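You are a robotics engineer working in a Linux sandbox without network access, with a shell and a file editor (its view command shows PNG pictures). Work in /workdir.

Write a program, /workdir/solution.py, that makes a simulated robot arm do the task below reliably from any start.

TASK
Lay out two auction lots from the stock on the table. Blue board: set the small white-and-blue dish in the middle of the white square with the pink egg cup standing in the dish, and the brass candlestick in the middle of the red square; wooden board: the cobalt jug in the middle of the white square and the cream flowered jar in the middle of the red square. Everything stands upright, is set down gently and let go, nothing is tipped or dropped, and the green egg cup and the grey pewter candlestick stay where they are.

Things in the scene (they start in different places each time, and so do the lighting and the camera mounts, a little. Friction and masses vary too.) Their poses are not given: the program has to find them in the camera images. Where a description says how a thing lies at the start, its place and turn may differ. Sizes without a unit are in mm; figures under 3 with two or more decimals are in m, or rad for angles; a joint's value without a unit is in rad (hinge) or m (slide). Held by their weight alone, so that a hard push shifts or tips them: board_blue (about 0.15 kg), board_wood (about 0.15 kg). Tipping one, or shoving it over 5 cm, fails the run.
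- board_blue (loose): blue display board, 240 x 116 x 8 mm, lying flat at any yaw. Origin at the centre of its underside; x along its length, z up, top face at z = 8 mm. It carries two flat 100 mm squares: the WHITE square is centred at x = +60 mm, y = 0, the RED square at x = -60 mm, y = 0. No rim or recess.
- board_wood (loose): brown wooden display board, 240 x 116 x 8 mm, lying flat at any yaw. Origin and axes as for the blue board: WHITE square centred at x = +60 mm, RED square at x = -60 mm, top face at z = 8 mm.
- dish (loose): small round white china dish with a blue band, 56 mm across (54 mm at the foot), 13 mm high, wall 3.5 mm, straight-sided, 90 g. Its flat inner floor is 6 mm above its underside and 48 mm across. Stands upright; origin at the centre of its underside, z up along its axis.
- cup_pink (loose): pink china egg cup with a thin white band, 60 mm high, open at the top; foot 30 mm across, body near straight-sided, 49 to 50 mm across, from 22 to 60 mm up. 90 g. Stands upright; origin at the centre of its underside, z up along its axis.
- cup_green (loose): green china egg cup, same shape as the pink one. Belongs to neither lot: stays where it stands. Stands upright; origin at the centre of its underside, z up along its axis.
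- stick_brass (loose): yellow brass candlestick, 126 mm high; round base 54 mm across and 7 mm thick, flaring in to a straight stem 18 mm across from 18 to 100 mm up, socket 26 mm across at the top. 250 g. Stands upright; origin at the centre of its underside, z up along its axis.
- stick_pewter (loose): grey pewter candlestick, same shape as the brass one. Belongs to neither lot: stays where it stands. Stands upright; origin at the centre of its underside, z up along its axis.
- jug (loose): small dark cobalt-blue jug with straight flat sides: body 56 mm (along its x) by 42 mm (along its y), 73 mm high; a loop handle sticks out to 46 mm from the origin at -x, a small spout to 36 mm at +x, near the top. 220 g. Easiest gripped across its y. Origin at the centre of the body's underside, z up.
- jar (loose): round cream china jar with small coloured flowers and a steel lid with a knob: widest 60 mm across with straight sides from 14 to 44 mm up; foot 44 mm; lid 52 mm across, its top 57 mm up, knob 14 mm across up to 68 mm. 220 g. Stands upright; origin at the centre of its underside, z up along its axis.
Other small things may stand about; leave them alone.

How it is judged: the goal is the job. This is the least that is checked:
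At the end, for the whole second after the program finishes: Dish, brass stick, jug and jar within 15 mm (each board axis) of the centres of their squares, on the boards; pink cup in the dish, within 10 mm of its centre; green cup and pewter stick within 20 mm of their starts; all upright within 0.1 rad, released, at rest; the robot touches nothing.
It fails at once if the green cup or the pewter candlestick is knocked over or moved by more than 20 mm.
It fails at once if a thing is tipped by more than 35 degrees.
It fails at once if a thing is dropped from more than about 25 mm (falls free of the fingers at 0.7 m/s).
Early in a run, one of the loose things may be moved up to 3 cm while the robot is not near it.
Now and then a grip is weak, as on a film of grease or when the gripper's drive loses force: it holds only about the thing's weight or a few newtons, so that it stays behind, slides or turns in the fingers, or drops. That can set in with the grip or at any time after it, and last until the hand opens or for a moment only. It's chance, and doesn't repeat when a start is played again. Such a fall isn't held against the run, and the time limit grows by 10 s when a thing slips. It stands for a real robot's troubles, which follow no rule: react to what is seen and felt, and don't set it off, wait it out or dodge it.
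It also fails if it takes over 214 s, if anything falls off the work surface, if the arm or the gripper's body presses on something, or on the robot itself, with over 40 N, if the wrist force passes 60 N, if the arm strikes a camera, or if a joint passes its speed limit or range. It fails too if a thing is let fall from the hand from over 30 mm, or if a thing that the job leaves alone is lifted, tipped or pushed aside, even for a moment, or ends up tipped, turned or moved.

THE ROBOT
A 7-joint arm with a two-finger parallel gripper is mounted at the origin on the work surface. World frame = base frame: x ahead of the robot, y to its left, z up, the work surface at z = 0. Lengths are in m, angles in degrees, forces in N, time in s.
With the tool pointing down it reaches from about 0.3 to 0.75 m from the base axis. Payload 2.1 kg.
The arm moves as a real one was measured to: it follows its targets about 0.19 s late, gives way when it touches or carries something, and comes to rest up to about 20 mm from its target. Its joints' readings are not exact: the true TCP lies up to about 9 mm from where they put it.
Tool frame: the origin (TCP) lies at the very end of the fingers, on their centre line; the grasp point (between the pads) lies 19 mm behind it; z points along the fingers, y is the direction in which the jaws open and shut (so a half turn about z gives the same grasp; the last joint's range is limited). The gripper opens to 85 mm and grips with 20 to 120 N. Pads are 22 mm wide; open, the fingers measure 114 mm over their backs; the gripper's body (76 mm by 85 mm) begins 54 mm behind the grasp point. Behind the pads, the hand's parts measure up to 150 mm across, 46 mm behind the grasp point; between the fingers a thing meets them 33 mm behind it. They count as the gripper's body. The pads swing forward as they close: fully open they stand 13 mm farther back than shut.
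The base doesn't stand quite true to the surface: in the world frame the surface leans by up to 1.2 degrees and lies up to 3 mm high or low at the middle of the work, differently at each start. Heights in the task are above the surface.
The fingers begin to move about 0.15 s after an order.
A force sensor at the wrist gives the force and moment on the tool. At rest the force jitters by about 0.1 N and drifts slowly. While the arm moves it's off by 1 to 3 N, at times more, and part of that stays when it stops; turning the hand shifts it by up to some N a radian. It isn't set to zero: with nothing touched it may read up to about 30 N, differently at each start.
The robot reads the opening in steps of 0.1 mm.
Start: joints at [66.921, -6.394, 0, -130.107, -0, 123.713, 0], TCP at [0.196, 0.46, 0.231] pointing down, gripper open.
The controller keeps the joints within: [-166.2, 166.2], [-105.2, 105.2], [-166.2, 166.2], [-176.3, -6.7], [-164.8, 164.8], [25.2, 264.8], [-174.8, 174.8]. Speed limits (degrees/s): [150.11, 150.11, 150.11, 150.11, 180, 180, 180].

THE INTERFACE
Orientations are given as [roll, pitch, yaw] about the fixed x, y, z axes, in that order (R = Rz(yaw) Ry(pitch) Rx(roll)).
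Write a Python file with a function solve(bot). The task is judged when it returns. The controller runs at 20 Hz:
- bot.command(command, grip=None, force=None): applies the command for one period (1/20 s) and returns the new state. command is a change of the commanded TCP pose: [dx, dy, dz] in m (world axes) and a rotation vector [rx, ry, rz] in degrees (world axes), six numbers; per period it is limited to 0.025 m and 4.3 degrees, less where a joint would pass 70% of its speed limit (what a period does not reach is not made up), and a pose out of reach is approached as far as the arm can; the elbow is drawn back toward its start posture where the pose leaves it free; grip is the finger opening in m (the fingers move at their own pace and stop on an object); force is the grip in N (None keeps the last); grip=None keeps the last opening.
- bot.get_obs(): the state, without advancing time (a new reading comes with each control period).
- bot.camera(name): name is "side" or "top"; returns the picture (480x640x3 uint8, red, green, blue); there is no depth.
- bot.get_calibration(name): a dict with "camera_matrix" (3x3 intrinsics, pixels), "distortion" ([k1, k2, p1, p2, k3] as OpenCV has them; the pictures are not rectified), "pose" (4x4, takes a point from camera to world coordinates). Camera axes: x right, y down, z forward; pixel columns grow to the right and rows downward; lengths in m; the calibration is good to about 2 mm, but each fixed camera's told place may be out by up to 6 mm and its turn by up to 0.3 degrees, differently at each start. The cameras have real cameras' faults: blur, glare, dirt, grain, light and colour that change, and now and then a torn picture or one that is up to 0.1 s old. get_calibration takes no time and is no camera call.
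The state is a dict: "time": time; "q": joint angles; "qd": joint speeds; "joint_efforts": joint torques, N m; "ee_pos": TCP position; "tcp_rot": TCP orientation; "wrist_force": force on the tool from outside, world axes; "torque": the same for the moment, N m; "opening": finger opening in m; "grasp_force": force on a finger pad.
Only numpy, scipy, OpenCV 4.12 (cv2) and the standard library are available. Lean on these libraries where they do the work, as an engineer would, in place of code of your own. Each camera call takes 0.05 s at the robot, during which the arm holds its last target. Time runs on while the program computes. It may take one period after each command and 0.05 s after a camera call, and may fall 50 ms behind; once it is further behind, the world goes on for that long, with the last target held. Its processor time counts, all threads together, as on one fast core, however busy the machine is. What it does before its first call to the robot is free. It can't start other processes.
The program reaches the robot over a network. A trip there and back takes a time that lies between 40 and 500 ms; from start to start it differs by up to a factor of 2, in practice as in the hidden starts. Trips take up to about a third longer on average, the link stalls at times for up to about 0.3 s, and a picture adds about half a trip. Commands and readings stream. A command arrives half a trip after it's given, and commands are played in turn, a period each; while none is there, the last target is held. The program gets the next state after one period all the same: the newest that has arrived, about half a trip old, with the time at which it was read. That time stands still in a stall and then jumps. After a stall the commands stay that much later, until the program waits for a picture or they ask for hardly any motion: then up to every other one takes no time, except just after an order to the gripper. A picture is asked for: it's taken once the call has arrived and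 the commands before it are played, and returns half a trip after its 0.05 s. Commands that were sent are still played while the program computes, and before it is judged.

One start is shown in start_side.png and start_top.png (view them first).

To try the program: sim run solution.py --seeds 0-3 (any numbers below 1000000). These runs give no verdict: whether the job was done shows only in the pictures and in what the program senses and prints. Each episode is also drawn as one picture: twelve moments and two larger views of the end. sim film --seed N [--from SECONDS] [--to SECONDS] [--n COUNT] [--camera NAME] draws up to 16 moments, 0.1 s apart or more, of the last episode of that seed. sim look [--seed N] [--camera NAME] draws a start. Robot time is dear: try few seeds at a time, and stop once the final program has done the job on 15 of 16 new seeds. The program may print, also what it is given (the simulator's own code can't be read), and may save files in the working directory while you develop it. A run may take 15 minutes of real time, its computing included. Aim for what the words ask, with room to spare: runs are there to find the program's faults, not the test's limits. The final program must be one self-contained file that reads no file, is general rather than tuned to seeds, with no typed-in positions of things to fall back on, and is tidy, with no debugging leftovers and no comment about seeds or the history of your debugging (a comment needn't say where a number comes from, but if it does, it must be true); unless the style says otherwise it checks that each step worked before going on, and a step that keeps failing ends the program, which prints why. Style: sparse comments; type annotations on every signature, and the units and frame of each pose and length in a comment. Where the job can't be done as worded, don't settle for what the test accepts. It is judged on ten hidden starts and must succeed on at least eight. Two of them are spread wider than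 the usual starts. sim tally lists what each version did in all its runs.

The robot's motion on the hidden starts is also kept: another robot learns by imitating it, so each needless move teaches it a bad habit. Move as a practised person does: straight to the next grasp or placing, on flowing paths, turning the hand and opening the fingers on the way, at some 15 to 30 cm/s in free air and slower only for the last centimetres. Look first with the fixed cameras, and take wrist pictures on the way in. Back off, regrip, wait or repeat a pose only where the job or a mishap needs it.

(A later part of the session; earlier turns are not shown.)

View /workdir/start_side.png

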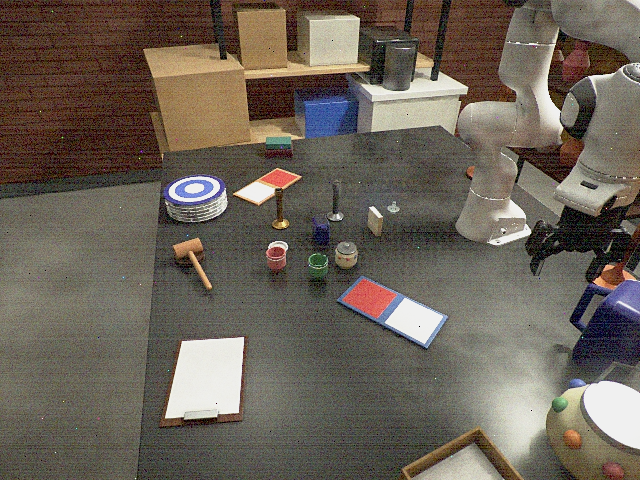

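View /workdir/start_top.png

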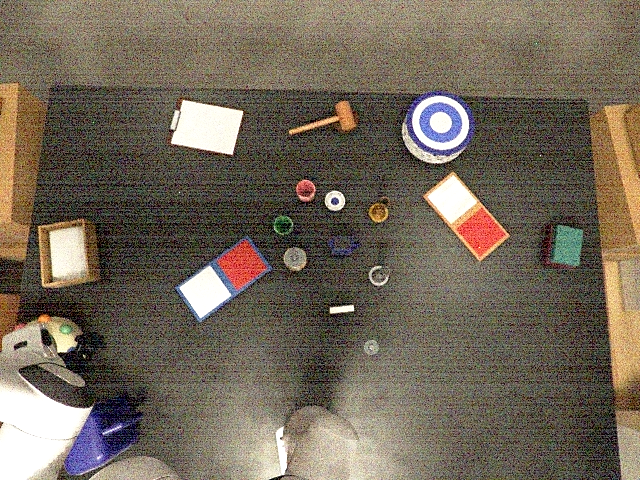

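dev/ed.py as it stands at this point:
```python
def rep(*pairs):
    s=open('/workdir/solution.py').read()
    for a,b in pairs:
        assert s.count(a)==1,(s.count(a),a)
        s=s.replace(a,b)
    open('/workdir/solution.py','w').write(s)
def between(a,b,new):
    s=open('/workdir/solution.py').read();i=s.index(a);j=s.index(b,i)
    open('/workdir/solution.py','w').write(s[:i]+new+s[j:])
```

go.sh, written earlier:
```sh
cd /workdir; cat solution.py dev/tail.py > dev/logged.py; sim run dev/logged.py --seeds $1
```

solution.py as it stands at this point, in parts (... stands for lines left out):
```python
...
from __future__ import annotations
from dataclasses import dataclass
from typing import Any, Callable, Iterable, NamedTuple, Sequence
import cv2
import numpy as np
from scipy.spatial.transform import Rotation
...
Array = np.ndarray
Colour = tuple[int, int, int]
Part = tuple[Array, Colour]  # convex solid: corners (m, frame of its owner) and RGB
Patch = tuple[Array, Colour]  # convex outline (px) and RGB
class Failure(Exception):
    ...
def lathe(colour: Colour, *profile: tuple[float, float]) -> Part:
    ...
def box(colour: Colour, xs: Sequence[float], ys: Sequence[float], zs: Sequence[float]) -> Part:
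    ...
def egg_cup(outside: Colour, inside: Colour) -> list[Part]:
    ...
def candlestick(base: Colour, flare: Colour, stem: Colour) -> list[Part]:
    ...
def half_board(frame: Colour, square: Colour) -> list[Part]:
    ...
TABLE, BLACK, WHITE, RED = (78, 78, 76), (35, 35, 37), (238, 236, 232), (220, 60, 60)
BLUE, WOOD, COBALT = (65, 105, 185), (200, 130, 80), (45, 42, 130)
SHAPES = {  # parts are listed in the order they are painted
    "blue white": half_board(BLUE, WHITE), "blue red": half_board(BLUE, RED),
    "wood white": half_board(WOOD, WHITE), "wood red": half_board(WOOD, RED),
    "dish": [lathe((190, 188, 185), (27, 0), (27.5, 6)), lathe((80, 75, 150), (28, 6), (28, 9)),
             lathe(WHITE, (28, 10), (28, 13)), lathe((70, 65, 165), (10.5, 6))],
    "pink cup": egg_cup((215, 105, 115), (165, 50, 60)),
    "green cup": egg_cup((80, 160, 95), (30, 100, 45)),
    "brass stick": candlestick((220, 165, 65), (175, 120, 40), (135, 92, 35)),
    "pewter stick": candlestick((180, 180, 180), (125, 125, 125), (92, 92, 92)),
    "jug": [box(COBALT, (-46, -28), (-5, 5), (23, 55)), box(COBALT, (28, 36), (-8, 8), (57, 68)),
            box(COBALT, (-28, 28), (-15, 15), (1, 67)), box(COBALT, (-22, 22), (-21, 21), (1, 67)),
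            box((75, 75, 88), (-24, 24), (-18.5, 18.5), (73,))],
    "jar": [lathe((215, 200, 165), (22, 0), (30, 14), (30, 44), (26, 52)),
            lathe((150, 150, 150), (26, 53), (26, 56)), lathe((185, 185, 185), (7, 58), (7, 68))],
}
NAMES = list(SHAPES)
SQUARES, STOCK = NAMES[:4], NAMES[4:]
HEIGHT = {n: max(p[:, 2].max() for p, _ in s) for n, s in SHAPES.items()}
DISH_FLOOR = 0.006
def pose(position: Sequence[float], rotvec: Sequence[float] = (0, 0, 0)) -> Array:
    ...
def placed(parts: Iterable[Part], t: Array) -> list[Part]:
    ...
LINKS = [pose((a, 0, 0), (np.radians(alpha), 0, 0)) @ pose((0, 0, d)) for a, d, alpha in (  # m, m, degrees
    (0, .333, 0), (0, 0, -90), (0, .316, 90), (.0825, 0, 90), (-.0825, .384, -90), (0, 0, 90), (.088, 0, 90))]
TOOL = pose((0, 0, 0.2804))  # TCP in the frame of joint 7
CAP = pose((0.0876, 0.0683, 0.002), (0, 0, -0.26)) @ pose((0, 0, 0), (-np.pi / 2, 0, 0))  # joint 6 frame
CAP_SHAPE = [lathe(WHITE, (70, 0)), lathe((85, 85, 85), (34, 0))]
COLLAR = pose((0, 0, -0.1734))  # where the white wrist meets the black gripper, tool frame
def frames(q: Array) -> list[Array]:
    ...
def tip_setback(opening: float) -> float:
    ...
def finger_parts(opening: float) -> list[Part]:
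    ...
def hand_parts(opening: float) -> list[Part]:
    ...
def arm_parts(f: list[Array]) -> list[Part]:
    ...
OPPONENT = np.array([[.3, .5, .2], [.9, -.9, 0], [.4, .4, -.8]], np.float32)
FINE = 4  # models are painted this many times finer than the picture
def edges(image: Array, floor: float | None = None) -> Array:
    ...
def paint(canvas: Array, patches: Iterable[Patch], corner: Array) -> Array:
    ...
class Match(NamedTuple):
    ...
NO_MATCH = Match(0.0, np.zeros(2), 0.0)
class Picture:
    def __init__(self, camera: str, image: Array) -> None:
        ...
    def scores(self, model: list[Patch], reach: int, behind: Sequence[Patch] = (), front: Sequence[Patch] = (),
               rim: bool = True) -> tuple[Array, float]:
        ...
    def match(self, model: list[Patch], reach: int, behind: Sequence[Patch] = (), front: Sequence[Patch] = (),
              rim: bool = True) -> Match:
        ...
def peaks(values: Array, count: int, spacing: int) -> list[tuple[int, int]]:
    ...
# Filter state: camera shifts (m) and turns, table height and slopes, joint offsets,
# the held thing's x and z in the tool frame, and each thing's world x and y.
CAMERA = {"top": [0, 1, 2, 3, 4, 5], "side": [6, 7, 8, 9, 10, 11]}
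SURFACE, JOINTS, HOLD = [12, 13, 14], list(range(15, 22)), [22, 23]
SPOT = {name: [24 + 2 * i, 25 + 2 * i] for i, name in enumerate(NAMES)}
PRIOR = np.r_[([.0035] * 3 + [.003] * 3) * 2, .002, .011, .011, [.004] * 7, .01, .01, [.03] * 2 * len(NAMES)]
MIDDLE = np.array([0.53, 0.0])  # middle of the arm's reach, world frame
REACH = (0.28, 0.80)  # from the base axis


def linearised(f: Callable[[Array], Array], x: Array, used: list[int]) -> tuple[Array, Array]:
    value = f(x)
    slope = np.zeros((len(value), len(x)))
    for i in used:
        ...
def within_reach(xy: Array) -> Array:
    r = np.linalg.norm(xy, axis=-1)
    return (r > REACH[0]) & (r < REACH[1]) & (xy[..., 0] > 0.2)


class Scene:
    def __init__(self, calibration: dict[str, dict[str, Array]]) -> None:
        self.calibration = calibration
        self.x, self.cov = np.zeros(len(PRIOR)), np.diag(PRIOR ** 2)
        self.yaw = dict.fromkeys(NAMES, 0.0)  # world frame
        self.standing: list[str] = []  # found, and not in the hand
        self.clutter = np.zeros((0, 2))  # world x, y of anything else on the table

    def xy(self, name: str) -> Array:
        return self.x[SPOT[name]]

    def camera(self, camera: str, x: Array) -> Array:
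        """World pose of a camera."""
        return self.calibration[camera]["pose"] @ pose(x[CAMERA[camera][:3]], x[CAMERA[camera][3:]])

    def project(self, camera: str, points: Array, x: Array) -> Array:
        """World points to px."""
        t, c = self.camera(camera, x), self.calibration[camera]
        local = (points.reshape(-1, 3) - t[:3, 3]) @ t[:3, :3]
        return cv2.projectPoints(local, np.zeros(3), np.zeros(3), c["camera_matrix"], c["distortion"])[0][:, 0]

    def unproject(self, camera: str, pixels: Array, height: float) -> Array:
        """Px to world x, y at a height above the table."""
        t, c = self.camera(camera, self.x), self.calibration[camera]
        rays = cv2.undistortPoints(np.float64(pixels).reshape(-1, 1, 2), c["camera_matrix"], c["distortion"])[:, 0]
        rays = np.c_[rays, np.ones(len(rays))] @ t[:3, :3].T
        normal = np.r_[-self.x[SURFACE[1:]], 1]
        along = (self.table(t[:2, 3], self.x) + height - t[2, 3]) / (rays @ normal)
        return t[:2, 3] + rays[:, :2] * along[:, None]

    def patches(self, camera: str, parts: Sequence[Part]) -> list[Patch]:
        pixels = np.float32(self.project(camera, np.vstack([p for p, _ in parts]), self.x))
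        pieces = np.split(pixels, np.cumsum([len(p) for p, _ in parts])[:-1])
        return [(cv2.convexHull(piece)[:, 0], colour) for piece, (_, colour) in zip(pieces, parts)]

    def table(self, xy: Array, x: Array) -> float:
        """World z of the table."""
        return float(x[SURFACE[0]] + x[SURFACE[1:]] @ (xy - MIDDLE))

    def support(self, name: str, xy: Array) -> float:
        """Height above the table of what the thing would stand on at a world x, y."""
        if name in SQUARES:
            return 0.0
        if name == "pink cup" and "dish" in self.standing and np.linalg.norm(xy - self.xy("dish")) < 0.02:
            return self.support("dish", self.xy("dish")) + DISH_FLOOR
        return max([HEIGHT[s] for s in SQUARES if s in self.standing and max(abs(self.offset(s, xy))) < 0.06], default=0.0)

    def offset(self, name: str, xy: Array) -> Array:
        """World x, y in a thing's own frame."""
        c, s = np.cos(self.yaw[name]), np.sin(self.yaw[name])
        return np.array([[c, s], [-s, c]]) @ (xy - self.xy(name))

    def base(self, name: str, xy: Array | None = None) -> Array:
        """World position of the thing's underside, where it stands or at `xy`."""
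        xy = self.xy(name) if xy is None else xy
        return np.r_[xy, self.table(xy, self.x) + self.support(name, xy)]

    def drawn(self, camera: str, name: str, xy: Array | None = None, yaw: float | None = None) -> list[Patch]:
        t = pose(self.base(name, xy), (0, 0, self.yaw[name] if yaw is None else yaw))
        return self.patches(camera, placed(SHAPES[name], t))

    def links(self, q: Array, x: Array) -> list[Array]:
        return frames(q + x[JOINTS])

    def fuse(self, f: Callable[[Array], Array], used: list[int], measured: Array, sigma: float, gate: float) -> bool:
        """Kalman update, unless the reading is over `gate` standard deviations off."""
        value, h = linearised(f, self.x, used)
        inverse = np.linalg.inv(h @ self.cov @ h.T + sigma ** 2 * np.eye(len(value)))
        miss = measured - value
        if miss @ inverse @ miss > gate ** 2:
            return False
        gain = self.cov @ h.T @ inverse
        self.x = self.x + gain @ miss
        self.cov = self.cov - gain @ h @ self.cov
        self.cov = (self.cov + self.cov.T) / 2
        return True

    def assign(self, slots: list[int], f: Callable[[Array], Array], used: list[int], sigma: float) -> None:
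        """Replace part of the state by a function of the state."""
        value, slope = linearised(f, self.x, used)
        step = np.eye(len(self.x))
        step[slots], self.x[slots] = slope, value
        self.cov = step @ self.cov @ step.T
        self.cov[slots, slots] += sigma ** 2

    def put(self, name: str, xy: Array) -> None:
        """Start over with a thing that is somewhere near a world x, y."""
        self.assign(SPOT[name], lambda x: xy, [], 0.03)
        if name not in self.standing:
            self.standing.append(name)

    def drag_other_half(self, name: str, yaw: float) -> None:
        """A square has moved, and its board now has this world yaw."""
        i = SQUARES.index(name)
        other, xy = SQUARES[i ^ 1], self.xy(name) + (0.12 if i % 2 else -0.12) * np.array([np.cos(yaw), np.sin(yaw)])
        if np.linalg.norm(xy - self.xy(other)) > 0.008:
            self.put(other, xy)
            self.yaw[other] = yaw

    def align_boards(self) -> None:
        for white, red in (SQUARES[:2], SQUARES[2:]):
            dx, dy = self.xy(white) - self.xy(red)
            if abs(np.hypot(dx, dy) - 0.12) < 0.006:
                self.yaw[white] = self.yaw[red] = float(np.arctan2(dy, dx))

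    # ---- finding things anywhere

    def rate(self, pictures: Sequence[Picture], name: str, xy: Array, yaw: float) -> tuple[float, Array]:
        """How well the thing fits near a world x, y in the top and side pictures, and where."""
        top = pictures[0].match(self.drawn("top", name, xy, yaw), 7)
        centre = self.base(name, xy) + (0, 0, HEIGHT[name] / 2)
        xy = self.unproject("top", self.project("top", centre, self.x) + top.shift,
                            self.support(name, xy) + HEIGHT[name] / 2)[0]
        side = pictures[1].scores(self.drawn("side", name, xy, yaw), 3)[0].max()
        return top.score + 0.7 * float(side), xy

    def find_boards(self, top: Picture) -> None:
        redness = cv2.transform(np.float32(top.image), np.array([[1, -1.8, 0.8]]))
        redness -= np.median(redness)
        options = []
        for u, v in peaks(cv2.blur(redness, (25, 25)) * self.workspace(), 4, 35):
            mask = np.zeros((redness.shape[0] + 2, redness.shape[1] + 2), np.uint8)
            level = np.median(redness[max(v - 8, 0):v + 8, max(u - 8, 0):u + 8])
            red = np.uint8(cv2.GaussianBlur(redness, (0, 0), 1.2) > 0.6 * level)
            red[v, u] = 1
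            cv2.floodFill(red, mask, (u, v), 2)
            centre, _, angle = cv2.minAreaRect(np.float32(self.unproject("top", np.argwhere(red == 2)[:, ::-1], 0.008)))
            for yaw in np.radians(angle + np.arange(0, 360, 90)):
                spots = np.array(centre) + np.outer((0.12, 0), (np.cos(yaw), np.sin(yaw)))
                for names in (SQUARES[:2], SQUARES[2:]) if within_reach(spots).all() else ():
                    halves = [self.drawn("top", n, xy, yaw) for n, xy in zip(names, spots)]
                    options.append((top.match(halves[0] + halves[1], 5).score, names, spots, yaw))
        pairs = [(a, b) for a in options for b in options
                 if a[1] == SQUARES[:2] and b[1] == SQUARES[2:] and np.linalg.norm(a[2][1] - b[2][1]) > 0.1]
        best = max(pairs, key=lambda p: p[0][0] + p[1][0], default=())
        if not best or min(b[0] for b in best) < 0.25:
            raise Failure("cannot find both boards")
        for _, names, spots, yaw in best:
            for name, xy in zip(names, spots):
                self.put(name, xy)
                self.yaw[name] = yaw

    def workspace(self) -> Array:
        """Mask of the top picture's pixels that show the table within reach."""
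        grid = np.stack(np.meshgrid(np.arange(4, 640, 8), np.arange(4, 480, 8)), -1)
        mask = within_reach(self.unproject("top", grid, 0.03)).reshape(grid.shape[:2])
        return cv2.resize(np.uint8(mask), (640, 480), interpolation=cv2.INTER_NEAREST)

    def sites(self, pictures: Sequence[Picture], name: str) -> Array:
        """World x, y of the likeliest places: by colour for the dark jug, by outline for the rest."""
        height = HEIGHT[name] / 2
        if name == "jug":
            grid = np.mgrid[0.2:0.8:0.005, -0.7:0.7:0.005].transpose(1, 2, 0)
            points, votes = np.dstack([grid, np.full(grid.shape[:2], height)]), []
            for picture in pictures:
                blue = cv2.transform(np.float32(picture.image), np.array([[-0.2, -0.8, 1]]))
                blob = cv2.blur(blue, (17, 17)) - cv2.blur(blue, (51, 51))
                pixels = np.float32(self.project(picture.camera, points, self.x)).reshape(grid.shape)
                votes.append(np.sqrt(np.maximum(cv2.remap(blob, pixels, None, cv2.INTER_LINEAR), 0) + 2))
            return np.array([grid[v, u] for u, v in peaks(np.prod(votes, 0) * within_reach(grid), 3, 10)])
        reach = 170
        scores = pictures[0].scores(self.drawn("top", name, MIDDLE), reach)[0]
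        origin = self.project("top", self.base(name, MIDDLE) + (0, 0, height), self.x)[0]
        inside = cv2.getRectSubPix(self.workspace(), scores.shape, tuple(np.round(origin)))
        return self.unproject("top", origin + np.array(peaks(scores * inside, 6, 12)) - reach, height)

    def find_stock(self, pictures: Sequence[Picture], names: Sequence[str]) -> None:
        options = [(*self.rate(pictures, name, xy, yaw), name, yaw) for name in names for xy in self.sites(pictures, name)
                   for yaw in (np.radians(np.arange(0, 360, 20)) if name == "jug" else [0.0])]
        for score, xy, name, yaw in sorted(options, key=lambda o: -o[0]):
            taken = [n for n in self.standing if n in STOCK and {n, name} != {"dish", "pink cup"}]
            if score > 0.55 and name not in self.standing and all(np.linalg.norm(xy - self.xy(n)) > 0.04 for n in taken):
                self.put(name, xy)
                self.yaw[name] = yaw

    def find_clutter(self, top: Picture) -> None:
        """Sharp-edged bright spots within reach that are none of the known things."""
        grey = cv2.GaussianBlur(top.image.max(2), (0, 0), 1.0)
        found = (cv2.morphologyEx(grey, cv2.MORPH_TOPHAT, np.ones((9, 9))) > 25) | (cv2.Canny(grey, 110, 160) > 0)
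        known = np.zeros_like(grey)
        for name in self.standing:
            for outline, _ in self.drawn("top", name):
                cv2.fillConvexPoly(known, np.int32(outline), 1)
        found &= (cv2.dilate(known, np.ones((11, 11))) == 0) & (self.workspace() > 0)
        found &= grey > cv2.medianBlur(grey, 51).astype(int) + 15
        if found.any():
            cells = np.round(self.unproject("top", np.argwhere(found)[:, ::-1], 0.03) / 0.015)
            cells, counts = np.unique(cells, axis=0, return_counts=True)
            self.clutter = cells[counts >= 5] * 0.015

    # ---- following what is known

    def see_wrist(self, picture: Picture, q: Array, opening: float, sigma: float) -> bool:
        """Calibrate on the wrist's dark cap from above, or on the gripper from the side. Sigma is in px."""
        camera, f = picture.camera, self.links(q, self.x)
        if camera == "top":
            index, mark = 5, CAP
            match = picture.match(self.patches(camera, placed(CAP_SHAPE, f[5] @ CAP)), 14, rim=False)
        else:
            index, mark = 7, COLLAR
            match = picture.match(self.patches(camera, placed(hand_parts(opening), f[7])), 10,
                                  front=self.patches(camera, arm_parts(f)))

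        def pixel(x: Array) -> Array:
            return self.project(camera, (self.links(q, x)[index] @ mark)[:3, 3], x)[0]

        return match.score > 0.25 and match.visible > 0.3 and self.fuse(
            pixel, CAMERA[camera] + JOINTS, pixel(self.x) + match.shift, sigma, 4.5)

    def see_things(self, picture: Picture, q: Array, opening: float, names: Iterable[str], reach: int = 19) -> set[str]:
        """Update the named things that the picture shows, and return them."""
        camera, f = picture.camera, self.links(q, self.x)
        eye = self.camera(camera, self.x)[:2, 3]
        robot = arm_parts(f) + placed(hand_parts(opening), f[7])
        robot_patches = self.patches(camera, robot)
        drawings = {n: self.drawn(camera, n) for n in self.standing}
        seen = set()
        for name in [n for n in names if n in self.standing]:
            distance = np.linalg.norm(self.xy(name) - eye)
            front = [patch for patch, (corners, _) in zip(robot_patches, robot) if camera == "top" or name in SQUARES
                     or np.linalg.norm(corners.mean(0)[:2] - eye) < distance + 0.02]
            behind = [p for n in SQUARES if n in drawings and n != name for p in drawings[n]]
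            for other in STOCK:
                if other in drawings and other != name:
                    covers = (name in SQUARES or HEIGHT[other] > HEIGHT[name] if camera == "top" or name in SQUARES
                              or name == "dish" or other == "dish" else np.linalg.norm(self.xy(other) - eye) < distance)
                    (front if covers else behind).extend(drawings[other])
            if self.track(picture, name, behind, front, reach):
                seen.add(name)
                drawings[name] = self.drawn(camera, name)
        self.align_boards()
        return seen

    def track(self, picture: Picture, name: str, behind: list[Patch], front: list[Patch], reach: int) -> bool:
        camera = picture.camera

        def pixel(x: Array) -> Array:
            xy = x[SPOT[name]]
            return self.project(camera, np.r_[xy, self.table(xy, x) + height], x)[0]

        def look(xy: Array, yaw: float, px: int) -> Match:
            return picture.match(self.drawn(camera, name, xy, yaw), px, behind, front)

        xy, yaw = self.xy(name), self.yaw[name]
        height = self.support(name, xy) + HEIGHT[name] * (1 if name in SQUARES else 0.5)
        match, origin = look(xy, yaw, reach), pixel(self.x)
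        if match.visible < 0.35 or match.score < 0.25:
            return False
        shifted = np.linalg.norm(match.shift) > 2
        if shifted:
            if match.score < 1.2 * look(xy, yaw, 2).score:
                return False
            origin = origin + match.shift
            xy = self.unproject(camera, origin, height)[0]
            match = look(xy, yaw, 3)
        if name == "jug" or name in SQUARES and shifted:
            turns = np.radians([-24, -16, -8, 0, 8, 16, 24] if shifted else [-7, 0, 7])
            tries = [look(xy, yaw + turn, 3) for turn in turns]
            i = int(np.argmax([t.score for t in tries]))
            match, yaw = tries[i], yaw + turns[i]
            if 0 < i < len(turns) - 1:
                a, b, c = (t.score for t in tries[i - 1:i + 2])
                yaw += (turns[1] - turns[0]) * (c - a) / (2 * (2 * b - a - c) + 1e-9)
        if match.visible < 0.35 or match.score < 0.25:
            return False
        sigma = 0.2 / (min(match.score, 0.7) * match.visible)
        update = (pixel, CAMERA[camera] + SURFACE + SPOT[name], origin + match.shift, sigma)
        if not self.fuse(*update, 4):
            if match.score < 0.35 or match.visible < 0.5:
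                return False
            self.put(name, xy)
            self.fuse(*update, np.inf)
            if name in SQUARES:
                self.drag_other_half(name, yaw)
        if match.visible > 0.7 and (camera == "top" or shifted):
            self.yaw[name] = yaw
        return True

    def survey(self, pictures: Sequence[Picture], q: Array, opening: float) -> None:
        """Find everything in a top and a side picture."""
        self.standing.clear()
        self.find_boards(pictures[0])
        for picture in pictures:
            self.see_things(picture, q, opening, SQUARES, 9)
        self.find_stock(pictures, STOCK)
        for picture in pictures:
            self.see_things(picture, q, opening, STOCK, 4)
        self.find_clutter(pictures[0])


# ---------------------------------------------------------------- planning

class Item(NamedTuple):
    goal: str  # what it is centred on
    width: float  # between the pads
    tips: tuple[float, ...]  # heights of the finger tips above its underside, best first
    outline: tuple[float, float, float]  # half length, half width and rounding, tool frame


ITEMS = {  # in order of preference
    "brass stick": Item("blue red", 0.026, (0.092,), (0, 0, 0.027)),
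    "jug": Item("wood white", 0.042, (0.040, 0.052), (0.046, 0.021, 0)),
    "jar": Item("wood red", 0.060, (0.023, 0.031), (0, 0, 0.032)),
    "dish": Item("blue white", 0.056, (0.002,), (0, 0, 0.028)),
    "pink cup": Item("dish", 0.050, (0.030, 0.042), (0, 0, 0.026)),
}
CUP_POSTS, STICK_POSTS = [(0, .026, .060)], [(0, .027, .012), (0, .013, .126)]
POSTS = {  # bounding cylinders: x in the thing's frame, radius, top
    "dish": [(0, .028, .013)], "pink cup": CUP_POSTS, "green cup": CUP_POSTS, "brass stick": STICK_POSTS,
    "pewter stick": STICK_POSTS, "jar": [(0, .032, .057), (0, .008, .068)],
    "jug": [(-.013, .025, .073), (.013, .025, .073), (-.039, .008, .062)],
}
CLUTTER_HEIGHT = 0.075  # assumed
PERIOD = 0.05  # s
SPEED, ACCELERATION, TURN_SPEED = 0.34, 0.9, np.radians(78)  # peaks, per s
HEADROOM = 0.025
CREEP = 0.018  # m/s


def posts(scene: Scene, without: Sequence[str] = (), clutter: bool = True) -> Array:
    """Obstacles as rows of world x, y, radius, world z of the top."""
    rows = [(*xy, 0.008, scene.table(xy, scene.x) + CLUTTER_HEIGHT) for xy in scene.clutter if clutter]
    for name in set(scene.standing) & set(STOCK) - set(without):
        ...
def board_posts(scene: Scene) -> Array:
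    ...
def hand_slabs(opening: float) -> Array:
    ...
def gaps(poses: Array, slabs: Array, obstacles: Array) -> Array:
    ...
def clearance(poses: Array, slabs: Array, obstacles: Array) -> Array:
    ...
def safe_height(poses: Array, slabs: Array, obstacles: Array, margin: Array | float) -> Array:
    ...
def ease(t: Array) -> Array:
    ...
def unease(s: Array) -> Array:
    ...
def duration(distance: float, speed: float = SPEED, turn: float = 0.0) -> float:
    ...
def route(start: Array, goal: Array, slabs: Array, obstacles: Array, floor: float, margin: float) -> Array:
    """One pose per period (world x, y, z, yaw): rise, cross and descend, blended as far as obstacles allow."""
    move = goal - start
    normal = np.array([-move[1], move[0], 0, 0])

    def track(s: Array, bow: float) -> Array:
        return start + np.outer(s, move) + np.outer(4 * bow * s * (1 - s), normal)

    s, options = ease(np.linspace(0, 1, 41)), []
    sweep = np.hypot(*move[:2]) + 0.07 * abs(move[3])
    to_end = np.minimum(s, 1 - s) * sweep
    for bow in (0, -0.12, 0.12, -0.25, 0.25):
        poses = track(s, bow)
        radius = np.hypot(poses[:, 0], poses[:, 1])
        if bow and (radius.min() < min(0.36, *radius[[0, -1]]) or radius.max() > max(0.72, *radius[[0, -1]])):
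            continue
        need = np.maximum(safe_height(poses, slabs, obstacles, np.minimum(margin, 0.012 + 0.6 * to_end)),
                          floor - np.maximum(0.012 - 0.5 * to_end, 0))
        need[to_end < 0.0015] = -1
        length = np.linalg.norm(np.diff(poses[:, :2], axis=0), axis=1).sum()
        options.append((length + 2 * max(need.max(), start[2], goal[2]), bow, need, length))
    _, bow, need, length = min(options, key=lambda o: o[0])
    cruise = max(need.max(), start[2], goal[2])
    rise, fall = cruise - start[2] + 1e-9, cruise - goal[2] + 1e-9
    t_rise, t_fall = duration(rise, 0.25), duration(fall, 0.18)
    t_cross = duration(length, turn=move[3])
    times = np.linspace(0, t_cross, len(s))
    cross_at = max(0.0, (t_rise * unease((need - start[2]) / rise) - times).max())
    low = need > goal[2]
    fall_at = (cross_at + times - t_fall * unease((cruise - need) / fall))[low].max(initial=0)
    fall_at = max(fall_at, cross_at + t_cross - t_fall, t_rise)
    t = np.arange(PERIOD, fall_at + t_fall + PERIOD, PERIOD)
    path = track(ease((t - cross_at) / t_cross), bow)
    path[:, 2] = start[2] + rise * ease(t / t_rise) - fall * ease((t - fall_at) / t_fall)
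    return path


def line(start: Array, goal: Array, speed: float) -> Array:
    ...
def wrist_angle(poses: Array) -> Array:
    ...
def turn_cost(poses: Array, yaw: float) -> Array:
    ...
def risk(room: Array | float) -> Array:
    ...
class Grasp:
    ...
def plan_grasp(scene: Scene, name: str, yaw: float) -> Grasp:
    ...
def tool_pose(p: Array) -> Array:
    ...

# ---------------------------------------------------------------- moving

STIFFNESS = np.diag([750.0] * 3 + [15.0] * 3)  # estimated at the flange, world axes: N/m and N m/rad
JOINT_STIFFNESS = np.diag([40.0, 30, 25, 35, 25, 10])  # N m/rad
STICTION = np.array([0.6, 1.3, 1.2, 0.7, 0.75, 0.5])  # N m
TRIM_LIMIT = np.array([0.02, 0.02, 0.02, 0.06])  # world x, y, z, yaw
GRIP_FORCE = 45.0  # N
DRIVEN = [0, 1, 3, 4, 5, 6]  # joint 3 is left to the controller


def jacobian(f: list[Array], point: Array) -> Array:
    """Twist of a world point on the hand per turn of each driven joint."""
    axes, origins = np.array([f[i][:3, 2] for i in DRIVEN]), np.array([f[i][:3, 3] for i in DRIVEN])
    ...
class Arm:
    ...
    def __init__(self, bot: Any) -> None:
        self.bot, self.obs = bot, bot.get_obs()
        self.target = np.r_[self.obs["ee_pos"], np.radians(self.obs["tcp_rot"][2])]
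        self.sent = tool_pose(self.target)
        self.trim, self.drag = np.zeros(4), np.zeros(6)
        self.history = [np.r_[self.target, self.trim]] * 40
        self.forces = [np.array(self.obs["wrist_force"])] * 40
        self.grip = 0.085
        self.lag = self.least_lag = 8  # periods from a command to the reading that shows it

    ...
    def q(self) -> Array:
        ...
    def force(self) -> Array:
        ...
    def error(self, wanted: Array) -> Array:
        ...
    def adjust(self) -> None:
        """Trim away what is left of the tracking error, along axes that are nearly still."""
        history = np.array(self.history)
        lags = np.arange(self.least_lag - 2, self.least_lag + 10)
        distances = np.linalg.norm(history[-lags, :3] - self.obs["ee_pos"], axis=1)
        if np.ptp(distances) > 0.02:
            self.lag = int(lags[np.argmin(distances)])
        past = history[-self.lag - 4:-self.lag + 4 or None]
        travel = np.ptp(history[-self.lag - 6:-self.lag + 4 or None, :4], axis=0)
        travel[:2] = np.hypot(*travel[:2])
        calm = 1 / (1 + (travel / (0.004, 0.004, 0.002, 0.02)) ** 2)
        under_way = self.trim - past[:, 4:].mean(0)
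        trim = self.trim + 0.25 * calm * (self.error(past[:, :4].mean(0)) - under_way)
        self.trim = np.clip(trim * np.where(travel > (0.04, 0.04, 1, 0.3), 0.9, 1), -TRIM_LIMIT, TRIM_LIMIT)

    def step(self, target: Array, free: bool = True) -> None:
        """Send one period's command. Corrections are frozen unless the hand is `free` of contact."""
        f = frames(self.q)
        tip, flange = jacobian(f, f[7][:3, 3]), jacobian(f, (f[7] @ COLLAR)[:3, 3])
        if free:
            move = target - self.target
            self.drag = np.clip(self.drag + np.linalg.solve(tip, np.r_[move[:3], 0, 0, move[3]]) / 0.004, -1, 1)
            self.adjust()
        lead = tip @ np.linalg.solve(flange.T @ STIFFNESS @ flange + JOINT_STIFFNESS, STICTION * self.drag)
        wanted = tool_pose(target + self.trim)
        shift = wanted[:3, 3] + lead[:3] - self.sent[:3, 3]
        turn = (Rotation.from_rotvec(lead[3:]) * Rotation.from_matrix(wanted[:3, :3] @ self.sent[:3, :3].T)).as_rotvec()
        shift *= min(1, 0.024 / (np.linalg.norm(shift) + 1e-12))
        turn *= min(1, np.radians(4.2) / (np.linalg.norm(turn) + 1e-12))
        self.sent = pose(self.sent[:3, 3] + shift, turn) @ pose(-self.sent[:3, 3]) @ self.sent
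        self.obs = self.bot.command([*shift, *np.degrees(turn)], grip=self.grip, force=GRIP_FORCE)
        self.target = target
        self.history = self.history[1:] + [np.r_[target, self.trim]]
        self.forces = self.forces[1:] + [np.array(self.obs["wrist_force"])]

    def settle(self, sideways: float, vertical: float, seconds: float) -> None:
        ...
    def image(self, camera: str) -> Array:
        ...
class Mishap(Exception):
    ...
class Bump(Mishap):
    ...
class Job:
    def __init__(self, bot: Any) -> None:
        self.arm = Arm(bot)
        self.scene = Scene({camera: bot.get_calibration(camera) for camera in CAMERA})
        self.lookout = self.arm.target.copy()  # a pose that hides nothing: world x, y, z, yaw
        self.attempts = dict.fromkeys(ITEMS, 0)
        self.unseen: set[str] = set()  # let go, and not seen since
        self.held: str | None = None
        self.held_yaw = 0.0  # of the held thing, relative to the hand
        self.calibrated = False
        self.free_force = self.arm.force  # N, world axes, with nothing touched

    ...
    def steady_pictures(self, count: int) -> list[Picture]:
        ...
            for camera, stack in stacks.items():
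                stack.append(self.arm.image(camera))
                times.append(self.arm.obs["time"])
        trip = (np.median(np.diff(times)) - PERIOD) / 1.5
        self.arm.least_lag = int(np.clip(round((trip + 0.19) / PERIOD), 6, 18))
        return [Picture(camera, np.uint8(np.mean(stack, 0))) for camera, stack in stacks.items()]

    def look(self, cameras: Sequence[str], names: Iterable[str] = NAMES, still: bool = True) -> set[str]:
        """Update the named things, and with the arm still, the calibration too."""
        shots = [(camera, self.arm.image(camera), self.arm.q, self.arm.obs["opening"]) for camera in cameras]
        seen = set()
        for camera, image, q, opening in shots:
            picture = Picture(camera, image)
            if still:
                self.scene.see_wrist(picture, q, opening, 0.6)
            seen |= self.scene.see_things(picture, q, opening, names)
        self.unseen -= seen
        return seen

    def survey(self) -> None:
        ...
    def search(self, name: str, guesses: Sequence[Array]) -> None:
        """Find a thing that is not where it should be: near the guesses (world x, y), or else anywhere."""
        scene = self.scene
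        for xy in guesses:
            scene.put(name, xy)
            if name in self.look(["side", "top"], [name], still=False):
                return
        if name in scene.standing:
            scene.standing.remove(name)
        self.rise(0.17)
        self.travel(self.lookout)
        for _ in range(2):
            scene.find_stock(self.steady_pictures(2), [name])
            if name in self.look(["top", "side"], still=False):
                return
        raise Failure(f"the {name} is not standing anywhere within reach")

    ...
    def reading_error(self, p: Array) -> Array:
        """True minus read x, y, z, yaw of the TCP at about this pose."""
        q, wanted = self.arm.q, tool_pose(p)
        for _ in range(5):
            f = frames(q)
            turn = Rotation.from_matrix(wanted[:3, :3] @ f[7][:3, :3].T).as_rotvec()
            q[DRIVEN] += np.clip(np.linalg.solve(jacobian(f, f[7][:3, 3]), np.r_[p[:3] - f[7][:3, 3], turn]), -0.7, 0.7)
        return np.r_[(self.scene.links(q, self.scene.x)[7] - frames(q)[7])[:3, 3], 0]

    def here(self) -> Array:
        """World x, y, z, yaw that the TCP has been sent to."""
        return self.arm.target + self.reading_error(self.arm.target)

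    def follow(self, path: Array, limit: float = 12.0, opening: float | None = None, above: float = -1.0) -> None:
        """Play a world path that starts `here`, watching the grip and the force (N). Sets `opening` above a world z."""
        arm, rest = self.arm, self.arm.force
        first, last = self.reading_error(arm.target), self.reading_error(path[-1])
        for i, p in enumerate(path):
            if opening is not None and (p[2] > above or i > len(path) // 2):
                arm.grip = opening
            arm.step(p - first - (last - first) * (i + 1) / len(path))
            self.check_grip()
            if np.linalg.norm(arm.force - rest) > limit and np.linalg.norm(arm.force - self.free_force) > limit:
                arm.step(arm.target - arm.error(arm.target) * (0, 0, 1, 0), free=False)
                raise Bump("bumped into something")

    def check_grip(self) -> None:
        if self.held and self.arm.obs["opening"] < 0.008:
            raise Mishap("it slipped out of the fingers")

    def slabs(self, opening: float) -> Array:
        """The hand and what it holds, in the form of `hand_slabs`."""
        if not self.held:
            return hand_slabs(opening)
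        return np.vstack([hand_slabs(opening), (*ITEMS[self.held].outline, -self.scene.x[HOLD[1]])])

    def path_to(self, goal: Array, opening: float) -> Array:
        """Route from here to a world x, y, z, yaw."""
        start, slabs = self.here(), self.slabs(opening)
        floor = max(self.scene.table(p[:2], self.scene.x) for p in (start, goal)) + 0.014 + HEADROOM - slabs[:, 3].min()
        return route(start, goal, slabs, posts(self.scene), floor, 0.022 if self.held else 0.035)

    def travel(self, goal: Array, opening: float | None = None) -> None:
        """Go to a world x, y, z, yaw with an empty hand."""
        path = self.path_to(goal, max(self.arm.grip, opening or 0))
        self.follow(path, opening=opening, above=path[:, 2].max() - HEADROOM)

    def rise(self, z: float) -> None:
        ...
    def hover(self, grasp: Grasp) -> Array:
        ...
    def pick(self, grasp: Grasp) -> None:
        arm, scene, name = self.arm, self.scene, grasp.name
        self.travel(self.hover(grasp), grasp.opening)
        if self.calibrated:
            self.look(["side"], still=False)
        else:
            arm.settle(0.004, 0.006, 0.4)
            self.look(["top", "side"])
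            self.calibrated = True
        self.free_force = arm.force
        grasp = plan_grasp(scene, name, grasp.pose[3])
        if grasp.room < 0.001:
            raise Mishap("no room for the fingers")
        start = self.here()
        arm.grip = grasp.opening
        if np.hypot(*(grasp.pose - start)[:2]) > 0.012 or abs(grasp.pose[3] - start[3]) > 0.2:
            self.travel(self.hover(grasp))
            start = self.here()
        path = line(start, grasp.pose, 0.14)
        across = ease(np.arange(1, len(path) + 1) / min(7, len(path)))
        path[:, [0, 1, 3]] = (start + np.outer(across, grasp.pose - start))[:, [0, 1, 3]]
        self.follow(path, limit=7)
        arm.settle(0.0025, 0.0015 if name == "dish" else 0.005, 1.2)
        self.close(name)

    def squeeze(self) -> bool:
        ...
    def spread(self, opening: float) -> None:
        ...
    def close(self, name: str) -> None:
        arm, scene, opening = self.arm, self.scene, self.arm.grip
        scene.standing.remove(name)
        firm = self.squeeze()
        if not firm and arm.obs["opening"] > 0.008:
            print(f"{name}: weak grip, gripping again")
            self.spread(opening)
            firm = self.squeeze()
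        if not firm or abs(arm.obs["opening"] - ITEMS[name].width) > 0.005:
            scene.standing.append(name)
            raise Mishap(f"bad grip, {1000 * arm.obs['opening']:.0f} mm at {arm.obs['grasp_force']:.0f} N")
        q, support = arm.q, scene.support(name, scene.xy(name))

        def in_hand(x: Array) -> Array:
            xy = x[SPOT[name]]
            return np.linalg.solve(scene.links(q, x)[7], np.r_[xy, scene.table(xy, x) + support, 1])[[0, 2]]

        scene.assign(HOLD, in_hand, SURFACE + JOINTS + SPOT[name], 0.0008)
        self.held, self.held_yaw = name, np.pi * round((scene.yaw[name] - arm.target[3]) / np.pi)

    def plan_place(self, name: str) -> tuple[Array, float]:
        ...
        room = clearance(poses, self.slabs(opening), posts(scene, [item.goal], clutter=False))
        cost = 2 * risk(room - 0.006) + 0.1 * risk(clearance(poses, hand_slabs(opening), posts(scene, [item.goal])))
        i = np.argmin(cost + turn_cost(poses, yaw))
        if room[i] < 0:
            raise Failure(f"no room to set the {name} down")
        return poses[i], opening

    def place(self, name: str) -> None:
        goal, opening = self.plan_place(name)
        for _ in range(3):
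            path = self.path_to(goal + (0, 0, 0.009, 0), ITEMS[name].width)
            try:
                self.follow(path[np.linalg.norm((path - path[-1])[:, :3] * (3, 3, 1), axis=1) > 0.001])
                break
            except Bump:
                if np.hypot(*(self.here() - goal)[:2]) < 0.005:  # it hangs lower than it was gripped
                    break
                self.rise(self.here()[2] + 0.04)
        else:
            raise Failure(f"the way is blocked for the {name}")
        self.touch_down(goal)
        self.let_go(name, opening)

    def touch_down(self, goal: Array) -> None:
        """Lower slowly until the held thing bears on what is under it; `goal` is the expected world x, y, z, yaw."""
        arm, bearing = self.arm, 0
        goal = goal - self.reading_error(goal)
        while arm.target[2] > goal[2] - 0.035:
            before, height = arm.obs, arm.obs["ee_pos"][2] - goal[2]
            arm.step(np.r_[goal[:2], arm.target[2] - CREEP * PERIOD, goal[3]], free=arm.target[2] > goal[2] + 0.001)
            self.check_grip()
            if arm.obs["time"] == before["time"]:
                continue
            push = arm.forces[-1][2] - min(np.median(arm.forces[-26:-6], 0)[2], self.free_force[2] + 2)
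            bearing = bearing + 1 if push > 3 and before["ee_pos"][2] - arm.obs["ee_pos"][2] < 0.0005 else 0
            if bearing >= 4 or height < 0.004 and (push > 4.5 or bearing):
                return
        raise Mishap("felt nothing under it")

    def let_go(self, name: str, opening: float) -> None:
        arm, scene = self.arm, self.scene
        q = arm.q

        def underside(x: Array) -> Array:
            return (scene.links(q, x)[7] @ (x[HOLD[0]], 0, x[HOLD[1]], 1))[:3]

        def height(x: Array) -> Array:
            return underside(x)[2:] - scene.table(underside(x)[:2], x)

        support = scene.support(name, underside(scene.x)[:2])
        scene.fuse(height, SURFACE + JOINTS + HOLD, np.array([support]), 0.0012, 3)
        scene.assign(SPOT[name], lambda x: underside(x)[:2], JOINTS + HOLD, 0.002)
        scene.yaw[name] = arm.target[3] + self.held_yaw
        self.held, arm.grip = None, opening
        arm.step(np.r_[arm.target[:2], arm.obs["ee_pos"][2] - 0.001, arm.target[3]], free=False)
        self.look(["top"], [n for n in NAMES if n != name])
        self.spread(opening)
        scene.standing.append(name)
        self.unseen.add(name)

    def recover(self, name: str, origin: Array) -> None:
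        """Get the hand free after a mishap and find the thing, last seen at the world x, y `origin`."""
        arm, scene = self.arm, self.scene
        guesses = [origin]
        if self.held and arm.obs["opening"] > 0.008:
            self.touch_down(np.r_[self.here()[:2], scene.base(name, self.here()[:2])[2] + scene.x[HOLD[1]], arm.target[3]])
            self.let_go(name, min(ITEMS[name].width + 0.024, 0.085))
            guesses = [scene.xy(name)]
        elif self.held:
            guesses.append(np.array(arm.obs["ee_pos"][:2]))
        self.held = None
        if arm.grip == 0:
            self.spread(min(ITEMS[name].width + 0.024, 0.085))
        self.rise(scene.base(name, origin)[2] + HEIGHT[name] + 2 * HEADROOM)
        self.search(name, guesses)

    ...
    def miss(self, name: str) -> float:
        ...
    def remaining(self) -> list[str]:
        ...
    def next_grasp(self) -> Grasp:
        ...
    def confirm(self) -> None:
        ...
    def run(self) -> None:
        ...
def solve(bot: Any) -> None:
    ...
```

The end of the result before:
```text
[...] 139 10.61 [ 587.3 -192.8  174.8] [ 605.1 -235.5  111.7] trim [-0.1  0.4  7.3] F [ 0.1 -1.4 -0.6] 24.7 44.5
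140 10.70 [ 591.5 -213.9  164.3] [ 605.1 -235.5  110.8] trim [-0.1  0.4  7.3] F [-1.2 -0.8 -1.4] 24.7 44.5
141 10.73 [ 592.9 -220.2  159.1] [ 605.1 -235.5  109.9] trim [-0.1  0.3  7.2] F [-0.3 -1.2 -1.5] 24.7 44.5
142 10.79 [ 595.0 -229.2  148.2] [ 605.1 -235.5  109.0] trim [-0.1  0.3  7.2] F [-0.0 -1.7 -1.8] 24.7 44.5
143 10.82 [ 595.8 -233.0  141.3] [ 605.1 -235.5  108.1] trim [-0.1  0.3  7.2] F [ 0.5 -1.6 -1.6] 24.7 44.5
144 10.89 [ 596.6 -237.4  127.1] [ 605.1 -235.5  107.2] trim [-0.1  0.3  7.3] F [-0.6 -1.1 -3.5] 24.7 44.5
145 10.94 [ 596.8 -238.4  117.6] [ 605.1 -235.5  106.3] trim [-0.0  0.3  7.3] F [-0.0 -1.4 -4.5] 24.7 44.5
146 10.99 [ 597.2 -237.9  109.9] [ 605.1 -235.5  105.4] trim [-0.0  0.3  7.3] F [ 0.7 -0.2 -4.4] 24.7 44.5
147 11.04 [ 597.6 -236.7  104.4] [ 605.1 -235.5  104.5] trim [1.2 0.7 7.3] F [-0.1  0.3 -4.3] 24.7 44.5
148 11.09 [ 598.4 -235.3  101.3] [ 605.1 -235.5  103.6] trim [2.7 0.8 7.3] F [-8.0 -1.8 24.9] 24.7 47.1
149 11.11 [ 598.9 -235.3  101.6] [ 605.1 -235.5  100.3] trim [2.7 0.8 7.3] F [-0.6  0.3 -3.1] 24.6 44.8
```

```bash
cd /workdir; cat > dev/mode.py <<'E'
import pickle,glob,numpy as np
from scipy.optimize import least_squares
from scipy.signal import lfilter,bilinear
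np.set_printoptions(precision=3,suppress=True)
R=[]
for f in sorted(glob.glob('logs/*'))[-8:]:
    d=pickle.load(open(f,'rb'));S=d['steps'];ks=sorted({p[3] for p in d['pics']})
    for a,b in zip(ks,ks[1:]):
        if b-a<45:continue
        a+=6;b-=8
        t=np.array([s[0]['time'] for s in S[a:b]]);k=np.arange(b-a)*.05
        if np.ptp(t-k)>.09:continue
        t=t-np.median(t-k);ee=np.array([s[0]['ee_pos'] for s in S[a:b]]);U=np.array([s[1][:3]+s[2][:3] for s in S[a-6:b]]);k=np.arange(-6,b-a)*.05
        cyl=lambda p:np.c_[np.hypot(p[:,0],p[:,1]),np.arctan2(p[:,1],p[:,0])*.55,p[:,2]]*1e3
        ee,U=cyl(ee),cyl(U);g=np.arange(-.3,k[-1]+.1,.01)
        for ax in range(3):
            if np.ptp(U[:,ax])<40:continue
            def res(p):
                u=np.interp(g-p[0],k,U[:,ax])-U[0,ax]
                return np.interp(t,g,lfilter(*bilinear([1],[p[2],p[1],1],100),u))+U[0,ax]+p[3]-ee[:,ax]
            s=least_squares(res,[.25,.1,.01,0],x_scale=[.1,.1,.01,3],bounds=([0,.01,.001,-20],[1,1,.1,20]));R.append([ax,s.x[0]+s.x[1]-d['lag']*.05,*s.x[1:],s.fun.std()])
R=np.array(R)
for ax in range(3):print(ax,(R[:,0]==ax).sum());print(np.percentile(R[R[:,0]==ax,1:],[25,50,75],axis=0))
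E
python3 dev/mode.py
```

```text
0 44
[[ 0.054  0.094  0.001 -1.533  1.156]
 [ 0.075  0.159  0.003 -0.536  1.357]
 [ 0.104  0.231  0.023  0.834  1.637]]
1 48
[[-0.007  0.03   0.005 -1.157  0.635]
 [ 0.01   0.063  0.008  0.004  0.832]
 [ 0.022  0.11   0.012  0.729  1.219]]
2 47
[[ 0.019  0.1    0.01  -5.783  1.201]
 [ 0.042  0.11   0.012 -4.521  1.594]
 [ 0.059  0.131  0.016 -2.657  2.033]]
```

```bash
cd /workdir; python3 - <<'E'
import sys;sys.path.insert(0,'dev')
from ed import *
rep(
("CREEP = 0.018  # m/s","CREEP = 0.02  # m/s\nLANDING = 0.012  # height from which a thing is lowered at creep speed"),
("GRIP_FORCE = 45.0","SAG, SAG_PER_KG = 0.005, 0.008  # world z\nSWAY = 0.008  # s^2, moving mass over stiffness along world z\nGRIP_FORCE = 45.0"),
("        self.grip = 0.085\n","        self.grip, self.load = 0.085, 0.0  # ordered opening, kg held\n"),
("""        under_way = self.trim""","""        calm[2] /= 1 + (travel[0] / 0.015) ** 2
        under_way = self.trim"""),
("np.where(travel > (0.04, 0.04, 1, 0.3), 0.9, 1)","(0.9 if travel[0] > 0.04 else 1)"),
("""            self.adjust()
""","""            self.adjust()
            sway = SWAY * np.clip((move[2] - self.history[-1][2] + self.history[-2][2]) / PERIOD ** 2, -1, 1)
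"""),
("        if free:\n","        sway = 0.0\n        if free:\n"),
("wanted = tool_pose(target + self.trim)","wanted = tool_pose(target + self.trim + (0, 0, SAG + SAG_PER_KG * self.load + sway, 0))"),
("""    t_rise, t_fall = duration(rise, 0.25), duration(fall, 0.18)
    t_cross = duration(length, turn=move[3])
""","""    t_cross = duration(length, turn=move[3])
    t_rise, t_fall = duration(rise, 0.25), max(duration(fall, 0.18), min(0.6 * t_cross, 4 * np.sqrt(fall)))
"""),
("    width: float  # between the pads\n","    mass: float  # kg\n    width: float  # between the pads\n"),
('Item("blue red", ','Item("blue red", 0.25, '),('Item("wood white", ','Item("wood white", 0.22, '),('Item("wood red", ','Item("wood red", 0.22, '),('Item("blue white", ','Item("blue white", 0.09, '),('Item("dish", ','Item("dish", 0.09, '),
("REACH = (0.28, 0.80)","REACH = (0.28, 0.82)"),("xy[..., 0] > 0.2)","xy[..., 0] > 0.15)"),("np.mgrid[0.2:0.8:","np.mgrid[0.15:0.82:"),
("* self.workspace(), 4, 35)","* self.workspace(), 5, 35)"),
("q[DRIVEN] += np.clip(np.linalg.solve(jacobian(f, f[7][:3, 3]), np.r_[p[:3] - f[7][:3, 3], turn]), -0.7, 0.7)",
 "twist = np.r_[p[:3] - f[7][:3, 3], turn]\n            q[DRIVEN] += np.clip(np.linalg.lstsq(jacobian(f, f[7][:3, 3]), twist, rcond=0.02)[0], -0.7, 0.7)"),
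("        self.calibrated = False\n","        self.feeble = 0  # periods for which the pads have pressed weakly on the held thing\n        self.calibrated = False\n"),
("""        self.held, self.held_yaw = name, np.pi * round((scene.yaw[name] - arm.target[3]) / np.pi)
""","""        self.held, self.held_yaw = name, np.pi * round((scene.yaw[name] - arm.target[3]) / np.pi)
        self.feeble, arm.load = 0, ITEMS[name].mass
"""),
("self.held, arm.grip = None, opening","self.held, arm.grip, arm.load = None, opening, 0.0"),
("        self.held = None\n        if arm.grip == 0","        self.held, arm.load = None, 0.0\n        if arm.grip == 0"),
# stricter matching for a lost thing
("names: Iterable[str], reach: int = 19) -> set[str]:","names: Iterable[str], reach: int = 19,\n                   least: float = 0.25) -> set[str]:"),
("behind, front, reach):\n                seen","behind, front, reach, least):\n                seen"),
("front: list[Patch], reach: int) -> bool:","front: list[Patch], reach: int,\n              least: float) -> bool:"),
("""        if match.visible < 0.35 or match.score < 0.25:
            return False
        sigma""","""        if match.visible < 0.35 or match.score < least:
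            return False
        sigma"""),
("names: Iterable[str] = NAMES, still: bool = True)","names: Iterable[str] = NAMES, still: bool = True,\n             least: float = 0.25)"),
("see_things(picture, q, opening, names)","see_things(picture, q, opening, names, least=least)"),
('self.look(["side", "top"], [name], still=False)','self.look(["side"], [name], still=False, least=0.55)'),
)
between("    def follow(","    def slabs(",'''    def follow(self, path: Array, limit: float = 12.0, done: Callable[[Array], bool] = lambda p: False) -> None:
        """Play a world path that starts `here`, watching the grip and the force (N), until `done` at a pose."""
        arm, rest = self.arm, self.arm.force
        first, last = self.reading_error(arm.target), self.reading_error(path[-1])
        for i, p in enumerate(path):
            arm.step(p - first - (last - first) * (i + 1) / len(path))
            self.check_grip()
            if min(np.linalg.norm(arm.force - rest), np.linalg.norm(arm.force - self.free_force)) > limit:
                arm.step(arm.target - arm.error(arm.target) * (0, 0, 1, 0), free=False)
                raise Bump("bumped into something")
            if done(p):
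                return

    def check_grip(self) -> None:
        if self.held:
            self.feeble += self.arm.obs["grasp_force"] < 0.55 * GRIP_FORCE
            if self.arm.obs["opening"] < 0.008:
                raise Mishap("it slipped out of the fingers")

''')
between("    def travel(","    def rise(",'''    def travel(self, goal: Array, opening: float) -> None:
        """Go to a world x, y, z, yaw with an empty hand, and set the opening once the hand is up."""
        path = self.path_to(goal, max(self.arm.grip, opening))

        def set_fingers(p: Array) -> bool:
            if p[2] > path[:, 2].max() - 0.01:
                self.arm.grip = opening
            return False

        self.follow(path, done=set_fingers)

''')
rep(("self.travel(self.lookout)","self.travel(self.lookout, self.arm.grip)"),("self.travel(self.hover(grasp))","self.travel(self.hover(grasp), grasp.opening)"))
between("    def place(self","    def touch_down(",'''    def place(self, name: str) -> None:
        """Carry the held thing to its goal, or put it back if the grip weakens as it is lifted."""
        origin, (goal, opening) = self.here(), self.plan_place(name)

        def apart(a: Array, b: Array) -> float:
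            return float(np.hypot(*(a - b)[:2]))

        def done(p: Array) -> bool:
            if self.feeble >= 2:
                return apart(p, origin) < 0.02 or apart(p, goal) < 0.001 and p[2] < goal[2] + 3 * LANDING
            return apart(p, goal) < 0.0005 and abs(p[2] - goal[2] - LANDING) < 0.0015

        for _ in range(3):
            try:
                self.follow(self.path_to(goal + (0, 0, LANDING, 0), ITEMS[name].width), done=done)
                break
            except Bump:
                if apart(self.here(), goal) < 0.005:  # it hangs lower than it was gripped
                    break
                self.rise(self.here()[2] + 0.04)
        else:
            raise Failure(f"the way is blocked for the {name}")
        if apart(self.here(), goal) > 0.005:
            print(f"{name}: the grip weakened, setting it back down")
            goal = origin
            self.follow(line(self.here(), goal + (0, 0, LANDING / 2, 0), 0.12), limit=25)
        self.touch_down(goal)
        self.let_go(name, opening)

''')
rep(("""            if bearing >= 4 or height < 0.004 and (push > 4.5 or bearing):
""","""            sliding = height < -0.008  # it stands, and the pads slide down it
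            if sliding or bearing >= 4 or height < 0.004 and (push > 4.5 or bearing):
"""))
between("        guesses = [origin]\n","        self.held, arm.load = None",'''        guesses = [origin]
        if self.held and arm.obs["opening"] > 0.008:
            raise Failure(f"cannot set the {name} down")
        if self.held:
            guesses.append(np.array(arm.obs["ee_pos"][:2]))
''')
rep(('''        raise Mishap("felt nothing under it")''','''        raise Failure(f"felt nothing under the {self.held}")'''),
('''        if self.held and arm.obs["opening"] > 0.008:
            raise Failure(f"cannot set the {name} down")
        if self.held:
''','''        if self.held and arm.obs["opening"] > 0.008:
            raise Failure(f"cannot set the {name} down")
        if self.held:
'''))
E
cat > dev/t5.py <<'E'
import sys;sys.path.insert(0,'.')
import pickle,glob,copy,collections
from solution import *
rng=np.random.default_rng(0);R=collections.defaultdict(list);G=collections.defaultdict(list)
for f in sorted(glob.glob('data/cap*')):
    d=pickle.load(open(f,'rb'));q=np.radians(d['obs']['q'])
    pics=[Picture(n,np.uint8(np.mean(d[n][:2],0))) for n in('top','side')]
    sc=Scene(d['cal']);sc.survey(pics,q,.085);pc=Picture('side',d['side'][3])
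    for n in STOCK:
        for _ in range(15):
            xy=rng.uniform((.4,-.35),(.7,.35))
            if np.linalg.norm(xy-sc.xy(n))<.12 or min(np.linalg.norm(xy-sc.xy(m)) for m in STOCK)<.06:continue
            s=copy.deepcopy(sc);s.put(n,xy);R[n].append([bool(copy.deepcopy(s).see_things(pc,q,.085,[n],least=l)) for l in(.35,.55)])
        s=Scene(d['cal']);s.x=sc.x.copy();s.yaw=sc.yaw;s.standing=list(SQUARES)
        o=[s.rate(pics,n,xy,sc.yaw[n]) for xy in s.sites(pics,n)]
        near=lambda xy:min(STOCK,key=lambda m:np.linalg.norm(xy-sc.xy(m))) if min(np.linalg.norm(xy-sc.xy(m)) for m in STOCK)<.04 else None
        G[n].append([max([a for a,xy in o if near(xy)==n]),max([a for a,xy in o if near(xy) not in(n,None)],default=0),max([a for a,xy in o if near(xy) is None],default=0)])
for n in STOCK:g=np.array(G[n]);print(n,'false',np.sum(R[n],0),len(R[n]),'true min %.2f other thing max %.2f else max %.2f margin %.2f'%(g[:,0].min(),g[:,1].max(),g[:,2].max(),(g[:,0]-g[:,1:].max(1)).min()))
E
python3 dev/t5.py & time bash dev/go.sh 13-16 | grep -v drawn; wait; python3 dev/lat.py 4 | grep -v '^ *\['
```

```text
dish false [12  3] 93 true min 1.33 other thing max 1.24 else max 0.00 margin 0.30
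pink cup false [12  1] 120 true min 1.34 other thing max 0.91 else max 0.49 margin 0.59
green cup false [1 0] 109 true min 1.01 other thing max 1.04 else max 0.00 margin 0.27
brass stick false [2 0] 94 true min 1.10 other thing max 0.81 else max 0.00 margin 0.29
pewter stick false [8 0] 110 true min 1.02 other thing max 1.24 else max 0.00 margin -0.17
jug false [6 0] 109 true min 0.93 other thing max 0.00 else max 0.55 margin 0.65
jar false [14  2] 117 true min 1.19 other thing max 0.81 else max 0.90 margin 0.31
seed 13: ran (50.85 s, 1.97 s of it while the program computed)
  peaks (forces smoothed over 0.04 s; joint_speed as a share of its limit): {'wrist_N': 8.91, 'joint_speed': 0.51}
  printed:
    Done; mm off centre: brass stick 2, jug 2, jar 2, dish 7, pink cup 3
    log /workdir/logs/1799222104_47638.pkl
seed 14: ran (50.47 s, 2.18 s of it while the program computed)
  peaks (forces smoothed over 0.04 s; joint_speed as a share of its limit): {'wrist_N': 9.76, 'joint_speed': 0.27}
  printed:
    Done; mm off centre: brass stick 8, jug 5, jar 2, dish 4, pink cup 0
    log /workdir/logs/1799222106_84388.pkl
seed 15: ran (48.26 s, 2.02 s of it while the program computed)
  peaks (forces smoothed over 0.04 s; joint_speed as a share of its limit): {'wrist_N': 9.63, 'joint_speed': 0.26}
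  printed:
    Done; mm off centre: brass stick 7, jug 6, jar 4, dish 3, pink cup 3
    log /workdir/logs/1799222101_61324.pkl
seed 16: ran (52.37 s, 2.06 s of it while the program computed)
  peaks (forces smoothed over 0.04 s; joint_speed as a share of its limit): {'wrist_N': 9.62, 'joint_speed': 0.28}
  printed:
    Done; mm off centre: brass stick 5, jug 2, jar 1, dish 6, pink cup 2
    log /workdir/logs/1799222108_65406.pkl
4 run
descent lateral [3.0 4.2 5.9] retreat lateral [2.7 4.8 5.0] contact speed [19.6 21.1 21.6]
descent profile rad,tan,z,trim
closed err,trim [ 0.8  0.1  0.9  0.9 -0.5 -1.3] [1.2 1.1 1.2 2.3 1.9 0.9]
touch err,after,trim,zerr [-1.1 -0.1 -0.3 -0.1  1.5  0.4 -0.2  2.3] [1.1 1.7 1.3 1.8 1.7 1.0 0.3 1.4]
sag vs r [-0.2 -2.1] 1.6158086195812125

real	1m46.298s
user	0m46.470s
sys	0m0.523s
```

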